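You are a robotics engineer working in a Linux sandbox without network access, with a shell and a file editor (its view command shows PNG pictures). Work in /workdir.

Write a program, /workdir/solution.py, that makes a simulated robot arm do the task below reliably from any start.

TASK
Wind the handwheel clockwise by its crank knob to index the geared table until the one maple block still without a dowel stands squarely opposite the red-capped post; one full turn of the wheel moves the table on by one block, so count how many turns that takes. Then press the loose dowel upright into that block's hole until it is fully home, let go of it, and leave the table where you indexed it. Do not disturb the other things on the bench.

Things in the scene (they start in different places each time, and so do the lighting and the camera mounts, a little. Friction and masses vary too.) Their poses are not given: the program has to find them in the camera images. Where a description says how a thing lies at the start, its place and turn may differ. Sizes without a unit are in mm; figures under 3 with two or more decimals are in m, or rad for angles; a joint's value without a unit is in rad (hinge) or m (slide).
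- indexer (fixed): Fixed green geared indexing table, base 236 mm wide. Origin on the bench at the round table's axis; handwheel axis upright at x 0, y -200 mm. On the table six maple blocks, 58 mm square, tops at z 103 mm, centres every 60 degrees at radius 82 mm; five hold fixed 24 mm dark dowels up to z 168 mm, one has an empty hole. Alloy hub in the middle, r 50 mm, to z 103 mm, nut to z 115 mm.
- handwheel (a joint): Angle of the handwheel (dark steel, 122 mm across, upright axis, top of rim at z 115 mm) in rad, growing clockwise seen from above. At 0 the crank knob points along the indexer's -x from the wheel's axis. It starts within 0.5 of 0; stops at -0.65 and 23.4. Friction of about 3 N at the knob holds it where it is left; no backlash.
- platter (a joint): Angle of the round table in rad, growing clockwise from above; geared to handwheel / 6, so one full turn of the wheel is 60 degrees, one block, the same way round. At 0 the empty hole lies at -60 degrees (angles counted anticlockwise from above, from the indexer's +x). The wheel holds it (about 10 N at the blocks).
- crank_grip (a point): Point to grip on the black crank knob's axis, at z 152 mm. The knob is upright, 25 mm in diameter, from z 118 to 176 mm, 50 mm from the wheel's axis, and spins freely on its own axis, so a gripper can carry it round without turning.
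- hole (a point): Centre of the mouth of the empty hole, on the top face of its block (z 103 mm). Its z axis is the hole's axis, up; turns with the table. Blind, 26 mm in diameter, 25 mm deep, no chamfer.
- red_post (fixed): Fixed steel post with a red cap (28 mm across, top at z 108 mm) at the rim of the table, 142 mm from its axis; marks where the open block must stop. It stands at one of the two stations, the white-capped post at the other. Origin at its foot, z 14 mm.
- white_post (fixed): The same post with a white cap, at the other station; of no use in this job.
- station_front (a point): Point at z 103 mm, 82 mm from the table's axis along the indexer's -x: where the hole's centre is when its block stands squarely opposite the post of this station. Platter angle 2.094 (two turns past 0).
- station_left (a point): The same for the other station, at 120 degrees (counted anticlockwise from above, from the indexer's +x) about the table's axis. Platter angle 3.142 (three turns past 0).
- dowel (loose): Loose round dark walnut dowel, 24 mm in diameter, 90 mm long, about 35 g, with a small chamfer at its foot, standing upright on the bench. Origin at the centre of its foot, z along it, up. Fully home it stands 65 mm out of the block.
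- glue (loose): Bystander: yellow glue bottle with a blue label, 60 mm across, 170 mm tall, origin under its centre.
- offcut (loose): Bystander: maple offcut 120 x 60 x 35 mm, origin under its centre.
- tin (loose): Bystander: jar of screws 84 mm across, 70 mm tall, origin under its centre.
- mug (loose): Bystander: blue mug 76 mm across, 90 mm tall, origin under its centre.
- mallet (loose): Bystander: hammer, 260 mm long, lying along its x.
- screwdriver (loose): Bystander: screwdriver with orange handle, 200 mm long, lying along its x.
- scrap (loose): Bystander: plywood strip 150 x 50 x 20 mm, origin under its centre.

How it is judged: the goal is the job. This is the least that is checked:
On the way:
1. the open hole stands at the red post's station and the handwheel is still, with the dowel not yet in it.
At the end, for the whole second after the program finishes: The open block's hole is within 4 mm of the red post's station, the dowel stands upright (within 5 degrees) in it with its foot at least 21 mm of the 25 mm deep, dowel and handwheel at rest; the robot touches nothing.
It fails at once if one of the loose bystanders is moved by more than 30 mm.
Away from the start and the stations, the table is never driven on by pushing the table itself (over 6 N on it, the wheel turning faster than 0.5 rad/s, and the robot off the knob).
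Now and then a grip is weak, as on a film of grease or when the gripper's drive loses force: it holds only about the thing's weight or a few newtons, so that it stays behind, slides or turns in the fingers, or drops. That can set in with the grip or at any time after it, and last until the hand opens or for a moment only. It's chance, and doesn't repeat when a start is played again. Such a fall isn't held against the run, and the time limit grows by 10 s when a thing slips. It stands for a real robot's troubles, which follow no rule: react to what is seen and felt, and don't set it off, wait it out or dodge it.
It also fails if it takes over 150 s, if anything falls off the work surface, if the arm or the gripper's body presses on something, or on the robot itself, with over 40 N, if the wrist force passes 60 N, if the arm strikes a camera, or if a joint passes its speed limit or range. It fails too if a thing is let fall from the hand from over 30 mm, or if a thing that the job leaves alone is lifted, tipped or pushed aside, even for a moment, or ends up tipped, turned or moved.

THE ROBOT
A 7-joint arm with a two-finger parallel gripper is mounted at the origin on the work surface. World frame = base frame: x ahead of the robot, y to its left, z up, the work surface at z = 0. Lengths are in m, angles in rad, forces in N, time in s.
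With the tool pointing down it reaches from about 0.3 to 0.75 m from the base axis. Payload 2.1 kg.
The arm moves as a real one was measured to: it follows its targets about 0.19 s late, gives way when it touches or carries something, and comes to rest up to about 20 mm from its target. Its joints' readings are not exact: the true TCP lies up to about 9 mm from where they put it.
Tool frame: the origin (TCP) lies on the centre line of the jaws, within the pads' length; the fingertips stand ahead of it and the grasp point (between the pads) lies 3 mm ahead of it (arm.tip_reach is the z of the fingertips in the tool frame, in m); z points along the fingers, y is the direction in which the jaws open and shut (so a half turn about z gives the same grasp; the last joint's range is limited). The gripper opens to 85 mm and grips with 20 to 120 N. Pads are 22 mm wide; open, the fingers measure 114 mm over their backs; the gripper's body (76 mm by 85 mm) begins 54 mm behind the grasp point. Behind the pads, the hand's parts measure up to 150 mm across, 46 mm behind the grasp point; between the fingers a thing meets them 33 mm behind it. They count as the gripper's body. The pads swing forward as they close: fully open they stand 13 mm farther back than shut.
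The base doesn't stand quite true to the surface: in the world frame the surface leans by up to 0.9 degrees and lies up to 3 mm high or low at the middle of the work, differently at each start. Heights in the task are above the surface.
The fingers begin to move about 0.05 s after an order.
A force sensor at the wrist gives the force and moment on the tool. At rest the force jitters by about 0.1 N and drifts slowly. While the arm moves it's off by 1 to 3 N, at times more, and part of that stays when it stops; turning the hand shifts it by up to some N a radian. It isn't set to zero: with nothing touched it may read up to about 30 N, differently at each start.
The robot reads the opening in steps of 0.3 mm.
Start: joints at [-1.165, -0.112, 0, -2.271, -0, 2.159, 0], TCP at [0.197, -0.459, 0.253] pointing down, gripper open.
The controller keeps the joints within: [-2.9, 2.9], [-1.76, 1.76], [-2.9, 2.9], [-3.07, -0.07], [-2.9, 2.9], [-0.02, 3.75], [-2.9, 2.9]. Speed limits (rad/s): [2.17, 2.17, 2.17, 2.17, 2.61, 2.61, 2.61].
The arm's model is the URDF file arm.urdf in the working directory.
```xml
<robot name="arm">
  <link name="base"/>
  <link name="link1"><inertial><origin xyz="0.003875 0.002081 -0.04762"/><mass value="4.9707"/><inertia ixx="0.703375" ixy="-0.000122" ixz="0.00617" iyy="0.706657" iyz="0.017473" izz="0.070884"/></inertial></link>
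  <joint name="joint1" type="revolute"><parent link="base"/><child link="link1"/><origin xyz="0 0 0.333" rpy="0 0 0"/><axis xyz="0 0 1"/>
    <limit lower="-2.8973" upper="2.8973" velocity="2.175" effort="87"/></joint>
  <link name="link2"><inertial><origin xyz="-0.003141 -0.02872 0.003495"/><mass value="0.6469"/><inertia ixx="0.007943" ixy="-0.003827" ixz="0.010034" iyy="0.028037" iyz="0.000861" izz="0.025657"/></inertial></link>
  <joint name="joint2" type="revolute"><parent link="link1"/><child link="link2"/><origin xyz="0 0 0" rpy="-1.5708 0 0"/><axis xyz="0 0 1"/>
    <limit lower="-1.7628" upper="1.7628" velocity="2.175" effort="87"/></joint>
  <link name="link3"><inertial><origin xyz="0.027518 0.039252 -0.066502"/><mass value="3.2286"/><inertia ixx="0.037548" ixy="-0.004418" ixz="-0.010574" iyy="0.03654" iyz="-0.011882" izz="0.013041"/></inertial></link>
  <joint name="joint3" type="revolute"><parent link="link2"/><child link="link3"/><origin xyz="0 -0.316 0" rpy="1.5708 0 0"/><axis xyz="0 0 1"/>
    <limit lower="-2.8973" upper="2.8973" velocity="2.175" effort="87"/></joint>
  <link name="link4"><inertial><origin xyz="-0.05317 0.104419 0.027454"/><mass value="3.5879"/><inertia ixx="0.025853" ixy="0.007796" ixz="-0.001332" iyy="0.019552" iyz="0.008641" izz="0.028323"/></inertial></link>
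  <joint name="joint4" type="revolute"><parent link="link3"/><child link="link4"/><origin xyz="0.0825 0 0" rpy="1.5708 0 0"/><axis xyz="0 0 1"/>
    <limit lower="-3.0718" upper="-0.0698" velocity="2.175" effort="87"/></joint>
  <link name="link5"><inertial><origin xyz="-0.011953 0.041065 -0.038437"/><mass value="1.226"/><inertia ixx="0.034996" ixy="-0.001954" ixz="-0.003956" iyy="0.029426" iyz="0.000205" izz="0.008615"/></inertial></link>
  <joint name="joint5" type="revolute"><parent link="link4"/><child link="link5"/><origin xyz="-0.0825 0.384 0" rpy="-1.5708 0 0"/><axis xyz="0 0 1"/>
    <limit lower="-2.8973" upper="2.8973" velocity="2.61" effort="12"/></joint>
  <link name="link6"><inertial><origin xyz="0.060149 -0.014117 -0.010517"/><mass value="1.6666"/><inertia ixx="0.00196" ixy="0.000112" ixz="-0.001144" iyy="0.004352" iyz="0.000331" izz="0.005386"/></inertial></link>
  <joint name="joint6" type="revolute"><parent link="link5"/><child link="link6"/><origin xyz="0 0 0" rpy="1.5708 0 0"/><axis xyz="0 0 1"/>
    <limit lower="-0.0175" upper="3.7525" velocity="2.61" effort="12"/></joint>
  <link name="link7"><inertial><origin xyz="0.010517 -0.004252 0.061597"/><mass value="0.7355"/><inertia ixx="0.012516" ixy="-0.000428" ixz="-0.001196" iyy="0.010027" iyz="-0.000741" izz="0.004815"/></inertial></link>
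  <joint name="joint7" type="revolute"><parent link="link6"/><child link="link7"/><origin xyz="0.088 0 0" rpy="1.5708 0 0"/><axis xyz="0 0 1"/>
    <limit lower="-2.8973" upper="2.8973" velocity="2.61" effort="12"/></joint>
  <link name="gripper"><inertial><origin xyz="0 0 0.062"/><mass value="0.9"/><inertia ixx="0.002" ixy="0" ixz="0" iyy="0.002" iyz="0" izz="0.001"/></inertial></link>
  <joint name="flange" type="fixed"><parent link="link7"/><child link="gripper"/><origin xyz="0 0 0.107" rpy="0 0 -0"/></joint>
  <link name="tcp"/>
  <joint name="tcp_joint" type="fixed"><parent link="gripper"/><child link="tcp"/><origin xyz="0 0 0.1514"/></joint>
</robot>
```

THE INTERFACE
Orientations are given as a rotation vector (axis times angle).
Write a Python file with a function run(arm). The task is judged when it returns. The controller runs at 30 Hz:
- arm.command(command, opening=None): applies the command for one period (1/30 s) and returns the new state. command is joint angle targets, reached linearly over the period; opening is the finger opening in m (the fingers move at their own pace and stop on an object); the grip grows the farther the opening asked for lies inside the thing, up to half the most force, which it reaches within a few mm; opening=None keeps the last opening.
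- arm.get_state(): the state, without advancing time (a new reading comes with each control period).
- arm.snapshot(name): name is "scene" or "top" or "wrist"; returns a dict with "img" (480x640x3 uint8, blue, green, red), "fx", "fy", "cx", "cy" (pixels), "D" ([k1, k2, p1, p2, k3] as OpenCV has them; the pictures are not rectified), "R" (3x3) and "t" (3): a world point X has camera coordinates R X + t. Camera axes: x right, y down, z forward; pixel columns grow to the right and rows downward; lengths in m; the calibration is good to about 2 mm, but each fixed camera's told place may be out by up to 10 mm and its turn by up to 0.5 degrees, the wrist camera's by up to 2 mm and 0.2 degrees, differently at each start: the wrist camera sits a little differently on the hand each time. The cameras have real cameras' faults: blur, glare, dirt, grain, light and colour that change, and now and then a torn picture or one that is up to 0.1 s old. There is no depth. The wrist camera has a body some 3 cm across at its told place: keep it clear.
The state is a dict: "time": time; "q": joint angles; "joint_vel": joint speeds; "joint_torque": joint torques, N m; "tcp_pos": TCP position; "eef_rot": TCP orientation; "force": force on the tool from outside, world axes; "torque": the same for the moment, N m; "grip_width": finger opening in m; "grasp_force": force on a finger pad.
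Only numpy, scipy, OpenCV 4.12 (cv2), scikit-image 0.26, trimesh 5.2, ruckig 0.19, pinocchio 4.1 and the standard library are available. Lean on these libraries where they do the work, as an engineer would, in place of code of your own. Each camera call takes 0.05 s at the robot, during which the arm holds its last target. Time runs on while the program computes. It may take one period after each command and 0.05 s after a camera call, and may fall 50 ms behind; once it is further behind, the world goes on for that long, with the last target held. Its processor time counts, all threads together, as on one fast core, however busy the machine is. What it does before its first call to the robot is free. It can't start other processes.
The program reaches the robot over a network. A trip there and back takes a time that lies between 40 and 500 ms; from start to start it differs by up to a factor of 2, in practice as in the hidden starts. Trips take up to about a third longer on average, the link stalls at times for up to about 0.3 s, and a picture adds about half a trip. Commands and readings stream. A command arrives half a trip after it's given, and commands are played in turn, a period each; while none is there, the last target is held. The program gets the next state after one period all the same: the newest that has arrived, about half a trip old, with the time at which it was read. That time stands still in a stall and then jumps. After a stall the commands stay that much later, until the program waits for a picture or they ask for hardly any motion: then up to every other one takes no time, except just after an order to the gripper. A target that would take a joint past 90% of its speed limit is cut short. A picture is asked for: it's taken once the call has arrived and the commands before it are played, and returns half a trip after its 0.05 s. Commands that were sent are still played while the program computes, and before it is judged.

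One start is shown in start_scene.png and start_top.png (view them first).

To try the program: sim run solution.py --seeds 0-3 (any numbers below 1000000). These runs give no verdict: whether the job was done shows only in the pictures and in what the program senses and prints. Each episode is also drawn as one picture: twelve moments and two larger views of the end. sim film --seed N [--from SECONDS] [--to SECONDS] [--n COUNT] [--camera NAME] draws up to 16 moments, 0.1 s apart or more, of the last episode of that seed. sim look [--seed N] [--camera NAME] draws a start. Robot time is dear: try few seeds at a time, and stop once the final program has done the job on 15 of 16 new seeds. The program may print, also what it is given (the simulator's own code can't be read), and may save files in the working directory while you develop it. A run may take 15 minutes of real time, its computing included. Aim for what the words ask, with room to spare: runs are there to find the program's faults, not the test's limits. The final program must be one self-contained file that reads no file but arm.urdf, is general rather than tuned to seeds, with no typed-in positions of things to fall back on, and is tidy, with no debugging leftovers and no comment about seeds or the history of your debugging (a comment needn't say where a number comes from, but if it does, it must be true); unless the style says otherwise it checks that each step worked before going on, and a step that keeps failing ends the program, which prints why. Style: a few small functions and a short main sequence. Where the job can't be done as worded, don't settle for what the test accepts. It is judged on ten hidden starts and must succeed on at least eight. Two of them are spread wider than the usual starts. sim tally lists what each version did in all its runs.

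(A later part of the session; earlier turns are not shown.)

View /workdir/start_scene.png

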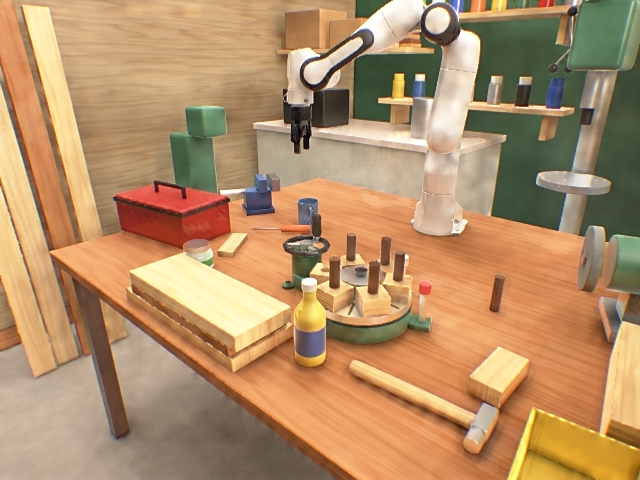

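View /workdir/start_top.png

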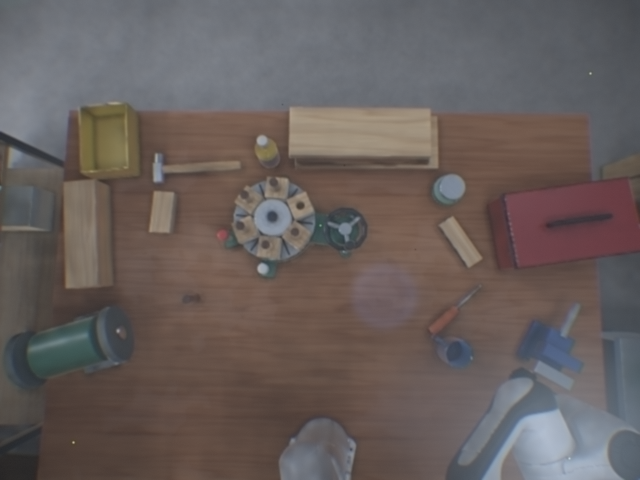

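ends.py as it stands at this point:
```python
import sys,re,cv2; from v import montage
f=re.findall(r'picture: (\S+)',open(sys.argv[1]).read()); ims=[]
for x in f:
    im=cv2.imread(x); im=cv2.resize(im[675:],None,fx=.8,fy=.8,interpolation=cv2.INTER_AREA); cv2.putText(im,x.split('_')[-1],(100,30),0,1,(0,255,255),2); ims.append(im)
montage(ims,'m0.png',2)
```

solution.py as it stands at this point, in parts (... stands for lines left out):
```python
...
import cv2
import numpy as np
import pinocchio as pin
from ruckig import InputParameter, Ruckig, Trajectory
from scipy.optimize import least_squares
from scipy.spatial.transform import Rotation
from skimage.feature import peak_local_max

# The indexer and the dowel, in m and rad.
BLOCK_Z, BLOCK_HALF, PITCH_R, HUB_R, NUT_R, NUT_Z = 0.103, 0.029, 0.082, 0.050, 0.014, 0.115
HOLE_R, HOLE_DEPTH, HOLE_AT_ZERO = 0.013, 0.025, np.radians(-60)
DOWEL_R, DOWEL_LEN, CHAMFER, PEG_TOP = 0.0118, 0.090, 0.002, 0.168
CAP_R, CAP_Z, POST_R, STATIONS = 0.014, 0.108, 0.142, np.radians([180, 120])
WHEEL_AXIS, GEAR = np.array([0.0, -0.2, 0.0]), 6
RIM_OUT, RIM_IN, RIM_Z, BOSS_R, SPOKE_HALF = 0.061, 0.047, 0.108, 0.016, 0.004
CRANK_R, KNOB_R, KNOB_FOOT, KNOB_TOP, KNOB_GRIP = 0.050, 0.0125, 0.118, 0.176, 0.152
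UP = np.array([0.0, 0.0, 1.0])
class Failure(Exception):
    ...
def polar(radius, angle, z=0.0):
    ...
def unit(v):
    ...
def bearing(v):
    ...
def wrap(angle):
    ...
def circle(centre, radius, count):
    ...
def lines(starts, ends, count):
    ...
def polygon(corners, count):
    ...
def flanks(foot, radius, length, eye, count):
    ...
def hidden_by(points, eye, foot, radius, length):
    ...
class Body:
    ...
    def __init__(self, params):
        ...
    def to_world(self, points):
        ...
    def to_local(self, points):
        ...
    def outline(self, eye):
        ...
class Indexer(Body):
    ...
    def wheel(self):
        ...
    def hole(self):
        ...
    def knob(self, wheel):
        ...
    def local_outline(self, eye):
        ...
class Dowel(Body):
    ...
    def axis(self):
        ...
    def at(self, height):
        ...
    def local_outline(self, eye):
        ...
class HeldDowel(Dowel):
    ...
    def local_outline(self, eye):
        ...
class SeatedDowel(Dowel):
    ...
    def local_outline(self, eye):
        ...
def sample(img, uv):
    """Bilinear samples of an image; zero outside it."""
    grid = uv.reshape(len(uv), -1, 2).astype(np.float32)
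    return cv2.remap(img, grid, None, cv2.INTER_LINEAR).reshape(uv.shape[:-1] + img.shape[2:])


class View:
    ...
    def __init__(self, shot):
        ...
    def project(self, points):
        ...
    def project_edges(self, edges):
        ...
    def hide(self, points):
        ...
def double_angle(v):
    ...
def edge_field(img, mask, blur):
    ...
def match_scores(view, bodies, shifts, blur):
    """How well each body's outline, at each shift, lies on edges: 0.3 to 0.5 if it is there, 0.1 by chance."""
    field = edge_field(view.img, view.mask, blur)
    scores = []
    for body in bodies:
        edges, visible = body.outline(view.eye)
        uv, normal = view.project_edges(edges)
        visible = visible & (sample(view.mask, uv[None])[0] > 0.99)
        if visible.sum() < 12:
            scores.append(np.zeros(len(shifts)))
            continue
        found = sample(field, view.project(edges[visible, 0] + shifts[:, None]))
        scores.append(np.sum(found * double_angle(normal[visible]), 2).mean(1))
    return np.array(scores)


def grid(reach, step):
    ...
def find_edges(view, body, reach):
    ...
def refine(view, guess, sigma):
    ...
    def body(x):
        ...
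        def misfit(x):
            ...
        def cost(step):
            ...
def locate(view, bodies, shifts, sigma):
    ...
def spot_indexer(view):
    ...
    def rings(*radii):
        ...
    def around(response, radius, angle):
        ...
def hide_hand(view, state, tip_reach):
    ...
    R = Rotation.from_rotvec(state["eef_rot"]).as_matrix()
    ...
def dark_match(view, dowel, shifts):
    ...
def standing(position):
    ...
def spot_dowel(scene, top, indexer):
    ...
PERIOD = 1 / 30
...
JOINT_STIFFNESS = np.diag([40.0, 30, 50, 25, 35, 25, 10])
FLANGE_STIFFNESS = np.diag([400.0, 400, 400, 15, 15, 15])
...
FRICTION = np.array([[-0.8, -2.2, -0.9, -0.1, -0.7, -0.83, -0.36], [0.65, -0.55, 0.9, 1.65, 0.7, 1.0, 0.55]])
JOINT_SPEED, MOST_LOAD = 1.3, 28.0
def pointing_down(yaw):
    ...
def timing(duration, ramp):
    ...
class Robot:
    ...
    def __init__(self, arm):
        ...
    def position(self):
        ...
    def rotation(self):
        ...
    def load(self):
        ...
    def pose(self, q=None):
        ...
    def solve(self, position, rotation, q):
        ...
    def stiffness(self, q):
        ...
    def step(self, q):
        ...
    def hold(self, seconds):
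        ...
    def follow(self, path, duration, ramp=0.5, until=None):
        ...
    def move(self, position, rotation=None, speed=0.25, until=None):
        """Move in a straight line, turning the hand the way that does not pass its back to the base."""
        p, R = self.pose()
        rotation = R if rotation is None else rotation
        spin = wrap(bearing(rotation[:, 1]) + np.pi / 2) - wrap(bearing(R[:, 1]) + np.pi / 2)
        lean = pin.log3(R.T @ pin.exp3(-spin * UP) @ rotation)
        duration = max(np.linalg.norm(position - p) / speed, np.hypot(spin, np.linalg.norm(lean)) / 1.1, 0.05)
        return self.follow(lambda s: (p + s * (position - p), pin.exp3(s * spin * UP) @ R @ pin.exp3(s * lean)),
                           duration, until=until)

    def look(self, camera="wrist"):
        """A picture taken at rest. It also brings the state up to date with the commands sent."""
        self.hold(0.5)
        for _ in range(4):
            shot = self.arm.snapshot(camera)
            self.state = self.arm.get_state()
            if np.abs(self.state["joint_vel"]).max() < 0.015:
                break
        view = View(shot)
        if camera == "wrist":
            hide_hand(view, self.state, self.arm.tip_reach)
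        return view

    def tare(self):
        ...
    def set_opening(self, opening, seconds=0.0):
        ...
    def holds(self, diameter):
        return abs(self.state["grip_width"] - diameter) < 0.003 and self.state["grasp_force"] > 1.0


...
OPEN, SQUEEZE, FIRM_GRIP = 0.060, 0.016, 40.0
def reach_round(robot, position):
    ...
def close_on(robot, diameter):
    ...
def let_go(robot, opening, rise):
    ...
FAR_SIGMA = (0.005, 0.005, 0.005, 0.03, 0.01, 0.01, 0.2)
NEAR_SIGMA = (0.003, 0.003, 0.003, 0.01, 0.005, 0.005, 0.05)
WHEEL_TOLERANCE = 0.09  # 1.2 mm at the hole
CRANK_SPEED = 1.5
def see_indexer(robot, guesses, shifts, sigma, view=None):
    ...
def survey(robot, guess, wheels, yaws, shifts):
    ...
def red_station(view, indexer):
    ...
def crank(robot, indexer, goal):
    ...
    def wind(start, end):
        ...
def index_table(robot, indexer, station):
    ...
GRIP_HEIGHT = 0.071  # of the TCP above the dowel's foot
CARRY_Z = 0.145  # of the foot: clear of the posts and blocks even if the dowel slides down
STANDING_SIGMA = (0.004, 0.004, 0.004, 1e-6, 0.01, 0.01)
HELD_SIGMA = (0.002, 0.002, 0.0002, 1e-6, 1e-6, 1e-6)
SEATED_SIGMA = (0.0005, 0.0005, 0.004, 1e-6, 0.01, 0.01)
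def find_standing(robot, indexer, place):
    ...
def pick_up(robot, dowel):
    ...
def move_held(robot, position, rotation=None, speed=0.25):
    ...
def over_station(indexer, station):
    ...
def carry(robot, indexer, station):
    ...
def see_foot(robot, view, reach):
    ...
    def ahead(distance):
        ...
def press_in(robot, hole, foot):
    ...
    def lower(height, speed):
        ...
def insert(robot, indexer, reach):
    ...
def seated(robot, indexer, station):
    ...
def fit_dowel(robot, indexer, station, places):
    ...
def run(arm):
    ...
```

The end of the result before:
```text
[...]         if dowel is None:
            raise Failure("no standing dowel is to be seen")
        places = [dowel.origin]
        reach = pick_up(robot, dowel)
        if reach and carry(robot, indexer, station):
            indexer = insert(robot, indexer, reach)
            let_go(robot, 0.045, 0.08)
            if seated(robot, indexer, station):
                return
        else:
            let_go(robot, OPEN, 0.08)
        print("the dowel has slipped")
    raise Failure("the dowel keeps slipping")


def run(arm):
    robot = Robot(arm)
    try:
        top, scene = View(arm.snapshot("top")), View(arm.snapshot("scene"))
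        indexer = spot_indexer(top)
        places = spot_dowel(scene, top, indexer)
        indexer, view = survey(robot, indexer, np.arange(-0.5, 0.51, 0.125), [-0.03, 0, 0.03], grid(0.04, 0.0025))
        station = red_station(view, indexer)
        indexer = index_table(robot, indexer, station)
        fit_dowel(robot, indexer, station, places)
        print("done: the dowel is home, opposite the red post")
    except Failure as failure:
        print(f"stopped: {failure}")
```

```bash
cd /workdir; python - <<'E'
s=open('solution.py').read()
def rep(a,b):
    global s
    assert s.count(a)==1,a
    s=s.replace(a,b)
rep('''        return abs(self.state["grip_width"] - diameter) < 0.003 and self.state["grasp_force"] > 1.0''','''        """Whether a thing of that diameter is keeping the closed fingers apart."""
        return abs(self.state["grip_width"] - diameter) < 0.003''')
rep('def look(self, camera="wrist"):\n        """A picture taken','def look(self):\n        """A wrist picture taken')
rep('self.arm.snapshot(camera)','self.arm.snapshot("wrist")')
rep('''        if camera == "wrist":
            hide_hand''','''        hide_hand''')
rep('''    grid = uv.reshape(len(uv), -1, 2).astype(np.float32)
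    return cv2.remap(img, grid,''','''    pixels = uv.reshape(len(uv), -1, 2).astype(np.float32)
    return cv2.remap(img, pixels,''')
rep("# The indexer and the dowel, in m and rad.","# The indexer and the dowel, in m and rad. DOWEL_R is the radius its faceted outline shows in pictures.")
rep("0.3 to 0.5 if it is there, 0.1 by chance.","about 0.3 or more if it is there.")
rep('"""Move in a straight line, turning the hand the way that does not pass its back to the base."""','"""Move in a straight line. The hand turns without passing yaw 180 degrees, for the last joint\'s sake."""')
open('solution.py','w').write(s)
E
sed -n 335,460p solution.py; sim run solution.py --seeds 1000-1007 > o4.txt; grep -v drawn o4.txt; python ends.py o4.txt
```

View /workdir/m0.png

```text

def dark_match(view, dowel, shifts):
    """For each shift of a dowel, how well its silhouette bounds something dark (1 at best)."""
    edges = dowel.outline(view.eye)[0]
    uv, normal = view.project_edges(edges)
    hull = cv2.convexHull(uv.astype(np.float32))
    outer = np.array([cv2.pointPolygonTest(hull, tuple(p), True) < 0.2 for p in uv])
    outer[1::2] = False
    outward = (normal * np.sign(np.sum(normal * (uv - uv.mean(0)), 1))[:, None])[outer]
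    pixels = view.project(edges[outer, 0] + shifts[:, None])
    inside, outside = sample(view.log, pixels - 2.5 * outward), sample(view.log, pixels + 3 * outward)
    darker = np.tanh((outside - inside).mean(2) / 0.12) * sample(view.mask, pixels)
    uneven = np.abs(outside - outside.mean(1, keepdims=True)).mean((1, 2))
    bluish = np.maximum((inside[..., 0] - inside[..., 2]).mean(1), 0)
    return darker.mean(1) - uneven - 2 * bluish


def standing(position):
    return Dowel([*position, 0, 0, 0])


def spot_dowel(scene, top, indexer):
    """Likely places of the standing dowel in the fixed cameras' pictures, the best first."""
    views = scene, top
    for view in views:
        view.hide(indexer.outline(view.eye)[0][:, 0])
    step, cells = 0.005, 20
    xs, ys = np.arange(0.1, 0.799, step), np.arange(-0.6, 0.599, step)
    bench = np.stack(np.meshgrid(xs, ys, [indexer.origin[2]], indexing="ij"), -1)[:, :, 0]
    maps = np.zeros((len(views), len(xs), len(ys)), np.float32)
    for k, i, j in np.ndindex(len(views), len(xs) // cells, len(ys) // cells):
        tile = np.s_[i * cells:(i + 1) * cells, j * cells:(j + 1) * cells]
        places = bench[tile].reshape(-1, 3)
        middle = places.mean(0)
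        maps[k][tile] = dark_match(views[k], standing(middle), places - middle).reshape(cells, cells)
    local = indexer.to_local(bench)
    maps *= (np.linalg.norm(local, axis=2) > 0.13) & (np.linalg.norm(local - WHEEL_AXIS, axis=2) > 0.07)
    score = maps[0] + 0.5 * cv2.dilate(maps[1], np.ones((15, 15)))
    score *= np.abs(np.linalg.norm(bench, axis=2) - 0.53) < 0.25
    peaks = peak_local_max(score, min_distance=8, num_peaks=3, exclude_border=False)
    return [bench[tuple(peak)] for peak in peaks]


# ---------------------------------------------------------------- the arm

PERIOD = 1 / 30
# The arm acts like springs at the joints plus a spring at the flange, against dry friction.
JOINT_STIFFNESS = np.diag([40.0, 30, 50, 25, 35, 25, 10])
FLANGE_STIFFNESS = np.diag([400.0, 400, 400, 15, 15, 15])
# Spring torque at which each joint slides, backwards and forwards (N m).
FRICTION = np.array([[-0.8, -2.2, -0.9, -0.1, -0.7, -0.83, -0.36], [0.65, -0.55, 0.9, 1.65, 0.7, 1.0, 0.55]])
JOINT_SPEED, MOST_LOAD = 1.3, 28.0


def pointing_down(yaw):
    return Rotation.from_euler("ZX", [yaw, np.pi]).as_matrix()


def timing(duration, ramp):
    """Progress from 0 to 1, a value per period: `duration` at full speed, reached within `ramp`."""
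    plan, trajectory = InputParameter(1), Trajectory(1)
    plan.target_position, plan.max_velocity = [1.0], [1 / duration]
    plan.max_acceleration, plan.max_jerk = [2 / duration / ramp], [4 / duration / ramp ** 2]
    Ruckig(1).calculate(plan, trajectory)
    times = np.linspace(0, trajectory.duration, int(trajectory.duration / PERIOD) + 2)[1:]
    return [trajectory.at_time(t)[0][0] for t in times]


class Robot:
    """Tool motions, with the joints' friction fed forward."""

    def __init__(self, arm):
        self.model = pin.buildModelFromUrdf("arm.urdf")
        self.data, self.frame = self.model.createData(), self.model.getFrameId("tcp")
        self.arm, self.state = arm, arm.get_state()
        self.q = np.array(self.state["q"])
        self.torque, self.friction = FRICTION.mean(0), FRICTION.copy()
        self.target, self.opening = self.q, None
        self.free_force = self.state["force"]

    @property
    def position(self):
        return self.state["tcp_pos"]

    @property
    def rotation(self):
        return Rotation.from_rotvec(self.state["eef_rot"]).as_matrix()

    @property
    def load(self):
        """The force on the tool, compared with the last time it was free."""
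        return self.state["force"] - self.free_force

    def pose(self, q=None):
        """The tool's pose at some joint angles, by default the planned ones."""
        pin.framesForwardKinematics(self.model, self.data, self.q if q is None else q)
        placement = self.data.oMf[self.frame]
        return placement.translation.copy(), placement.rotation.copy()

    def solve(self, position, rotation, q):
        """Joint angles near q for a pose, with the third joint left as it is."""
        for _ in range(30):
            p, R = self.pose(q)
            error = np.r_[position - p, pin.log3(rotation @ R.T)]
            if np.abs(error).max() < 1e-5:
                if np.all((q > self.model.lowerPositionLimit + 0.06) & (q < self.model.upperPositionLimit - 0.06)):
                    return q
                break
            J = pin.computeFrameJacobian(self.model, self.data, q, self.frame, pin.LOCAL_WORLD_ALIGNED)
            J[:, 2] = 0
            q = q + np.linalg.lstsq(J, error, rcond=None)[0]
        raise Failure(f"the arm cannot reach {np.round(position, 3)}")

    def stiffness(self, q):
        J = pin.computeFrameJacobian(self.model, self.data, q, self.model.getFrameId("gripper"), pin.LOCAL)
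        return JOINT_STIFFNESS + J.T @ FLANGE_STIFFNESS @ J

    def step(self, q):
        """One period towards q, with the target set far enough beyond it to overcome friction."""
        self.torque = np.clip(self.torque + np.clip(5000 * (q - self.q), -0.4, 0.4), *self.friction)
        self.q, self.target = q, q + np.linalg.solve(self.stiffness(q), self.torque)
        self.state = self.arm.command(self.target, self.opening)

    def hold(self, seconds):
        for _ in range(round(seconds / PERIOD)):
            self.step(self.q)
seed 1000: ran (64.48 s, 3.19 s of it while the program computed)
  peaks (forces smoothed over 0.04 s; joint_speed as a share of its limit): {'wrist_N': 12.84, 'joint_speed': 0.49}
  printed:
    winding 2.92 turns
    the dowel is 23 mm deep, its hole 1.3 mm from the station
    done: the dowel is home, opposite the red post
seed 1001: ran (63.55 s, 3.25 s of it while the program computed)
  peaks (forces smoothed over 0.04 s; joint_speed as a share of its limit): {'wrist_N': 9.64, 'joint_speed': 0.47}
  printed:
    winding 3.04 turns
    the dowel is 24 mm deep, its hole 0.6 mm from the station
    done: the dowel is home, opposite the red post
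seed 1002: ran (60.73 s, 3.28 s of it while the program computed)
  peaks (forces smoothed over 0.04 s; joint_speed as a share of its limit): {'wrist_N': 10.66, 'joint_speed': 0.48}
  printed:
    winding 1.92 turns
    the grip is empty or weak
    the dowel is 24 mm deep, its hole 0.2 mm from the station
    done: the dowel is home, opposite the red post
seed 1003: ran (59.83 s, 3.16 s of it while the program computed)
  peaks (forces smoothed over 0.04 s; joint_speed as a share of its limit): {'wrist_N': 13.12, 'joint_speed': 0.48}
  printed:
    winding 1.96 turns
    the dowel is 24 mm deep, its hole 0.1 mm from the station
    done: the dowel is home, opposite the red post
seed 1004: ran (64.31 s, 3.29 s of it while the program computed)
  peaks (forces smoothed over 0.04 s; joint_speed as a share of its limit): {'wrist_N': 14.71, 'joint_speed': 0.48}
  printed:
    winding 2.00 turns
    the dowel is 20 mm deep, its hole 0.5 mm from the station
    done: the dowel is home, opposite the red post
seed 1005: ran (61.53 s, 2.77 s of it while the program computed)
  peaks (forces smoothed over 0.04 s; joint_speed as a share of its limit): {'wrist_N': 12.18, 'joint_speed': 0.48}
  printed:
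    winding 2.00 turns
    the dowel is 23 mm deep, its hole 0.1 mm from the station
    done: the dowel is home, opposite the red post
seed 1006: ran (64.83 s, 3.06 s of it while the program computed)
  peaks (forces smoothed over 0.04 s; joint_speed as a share of its limit): {'wrist_N': 14.74, 'joint_speed': 0.49}
  printed:
    winding 3.01 turns
    the dowel is 23 mm deep, its hole 0.7 mm from the station
    done: the dowel is home, opposite the red post
seed 1007: ran (60.87 s, 3.16 s of it while the program computed)
  peaks (forces smoothed over 0.04 s; joint_speed as a share of its limit): {'wrist_N': 16.17, 'joint_speed': 0.49}
  printed:
    winding 1.99 turns
    the dowel is 25 mm deep, its hole 0.0 mm from the station
    done: the dowel is home, opposite the red post
8 run
```

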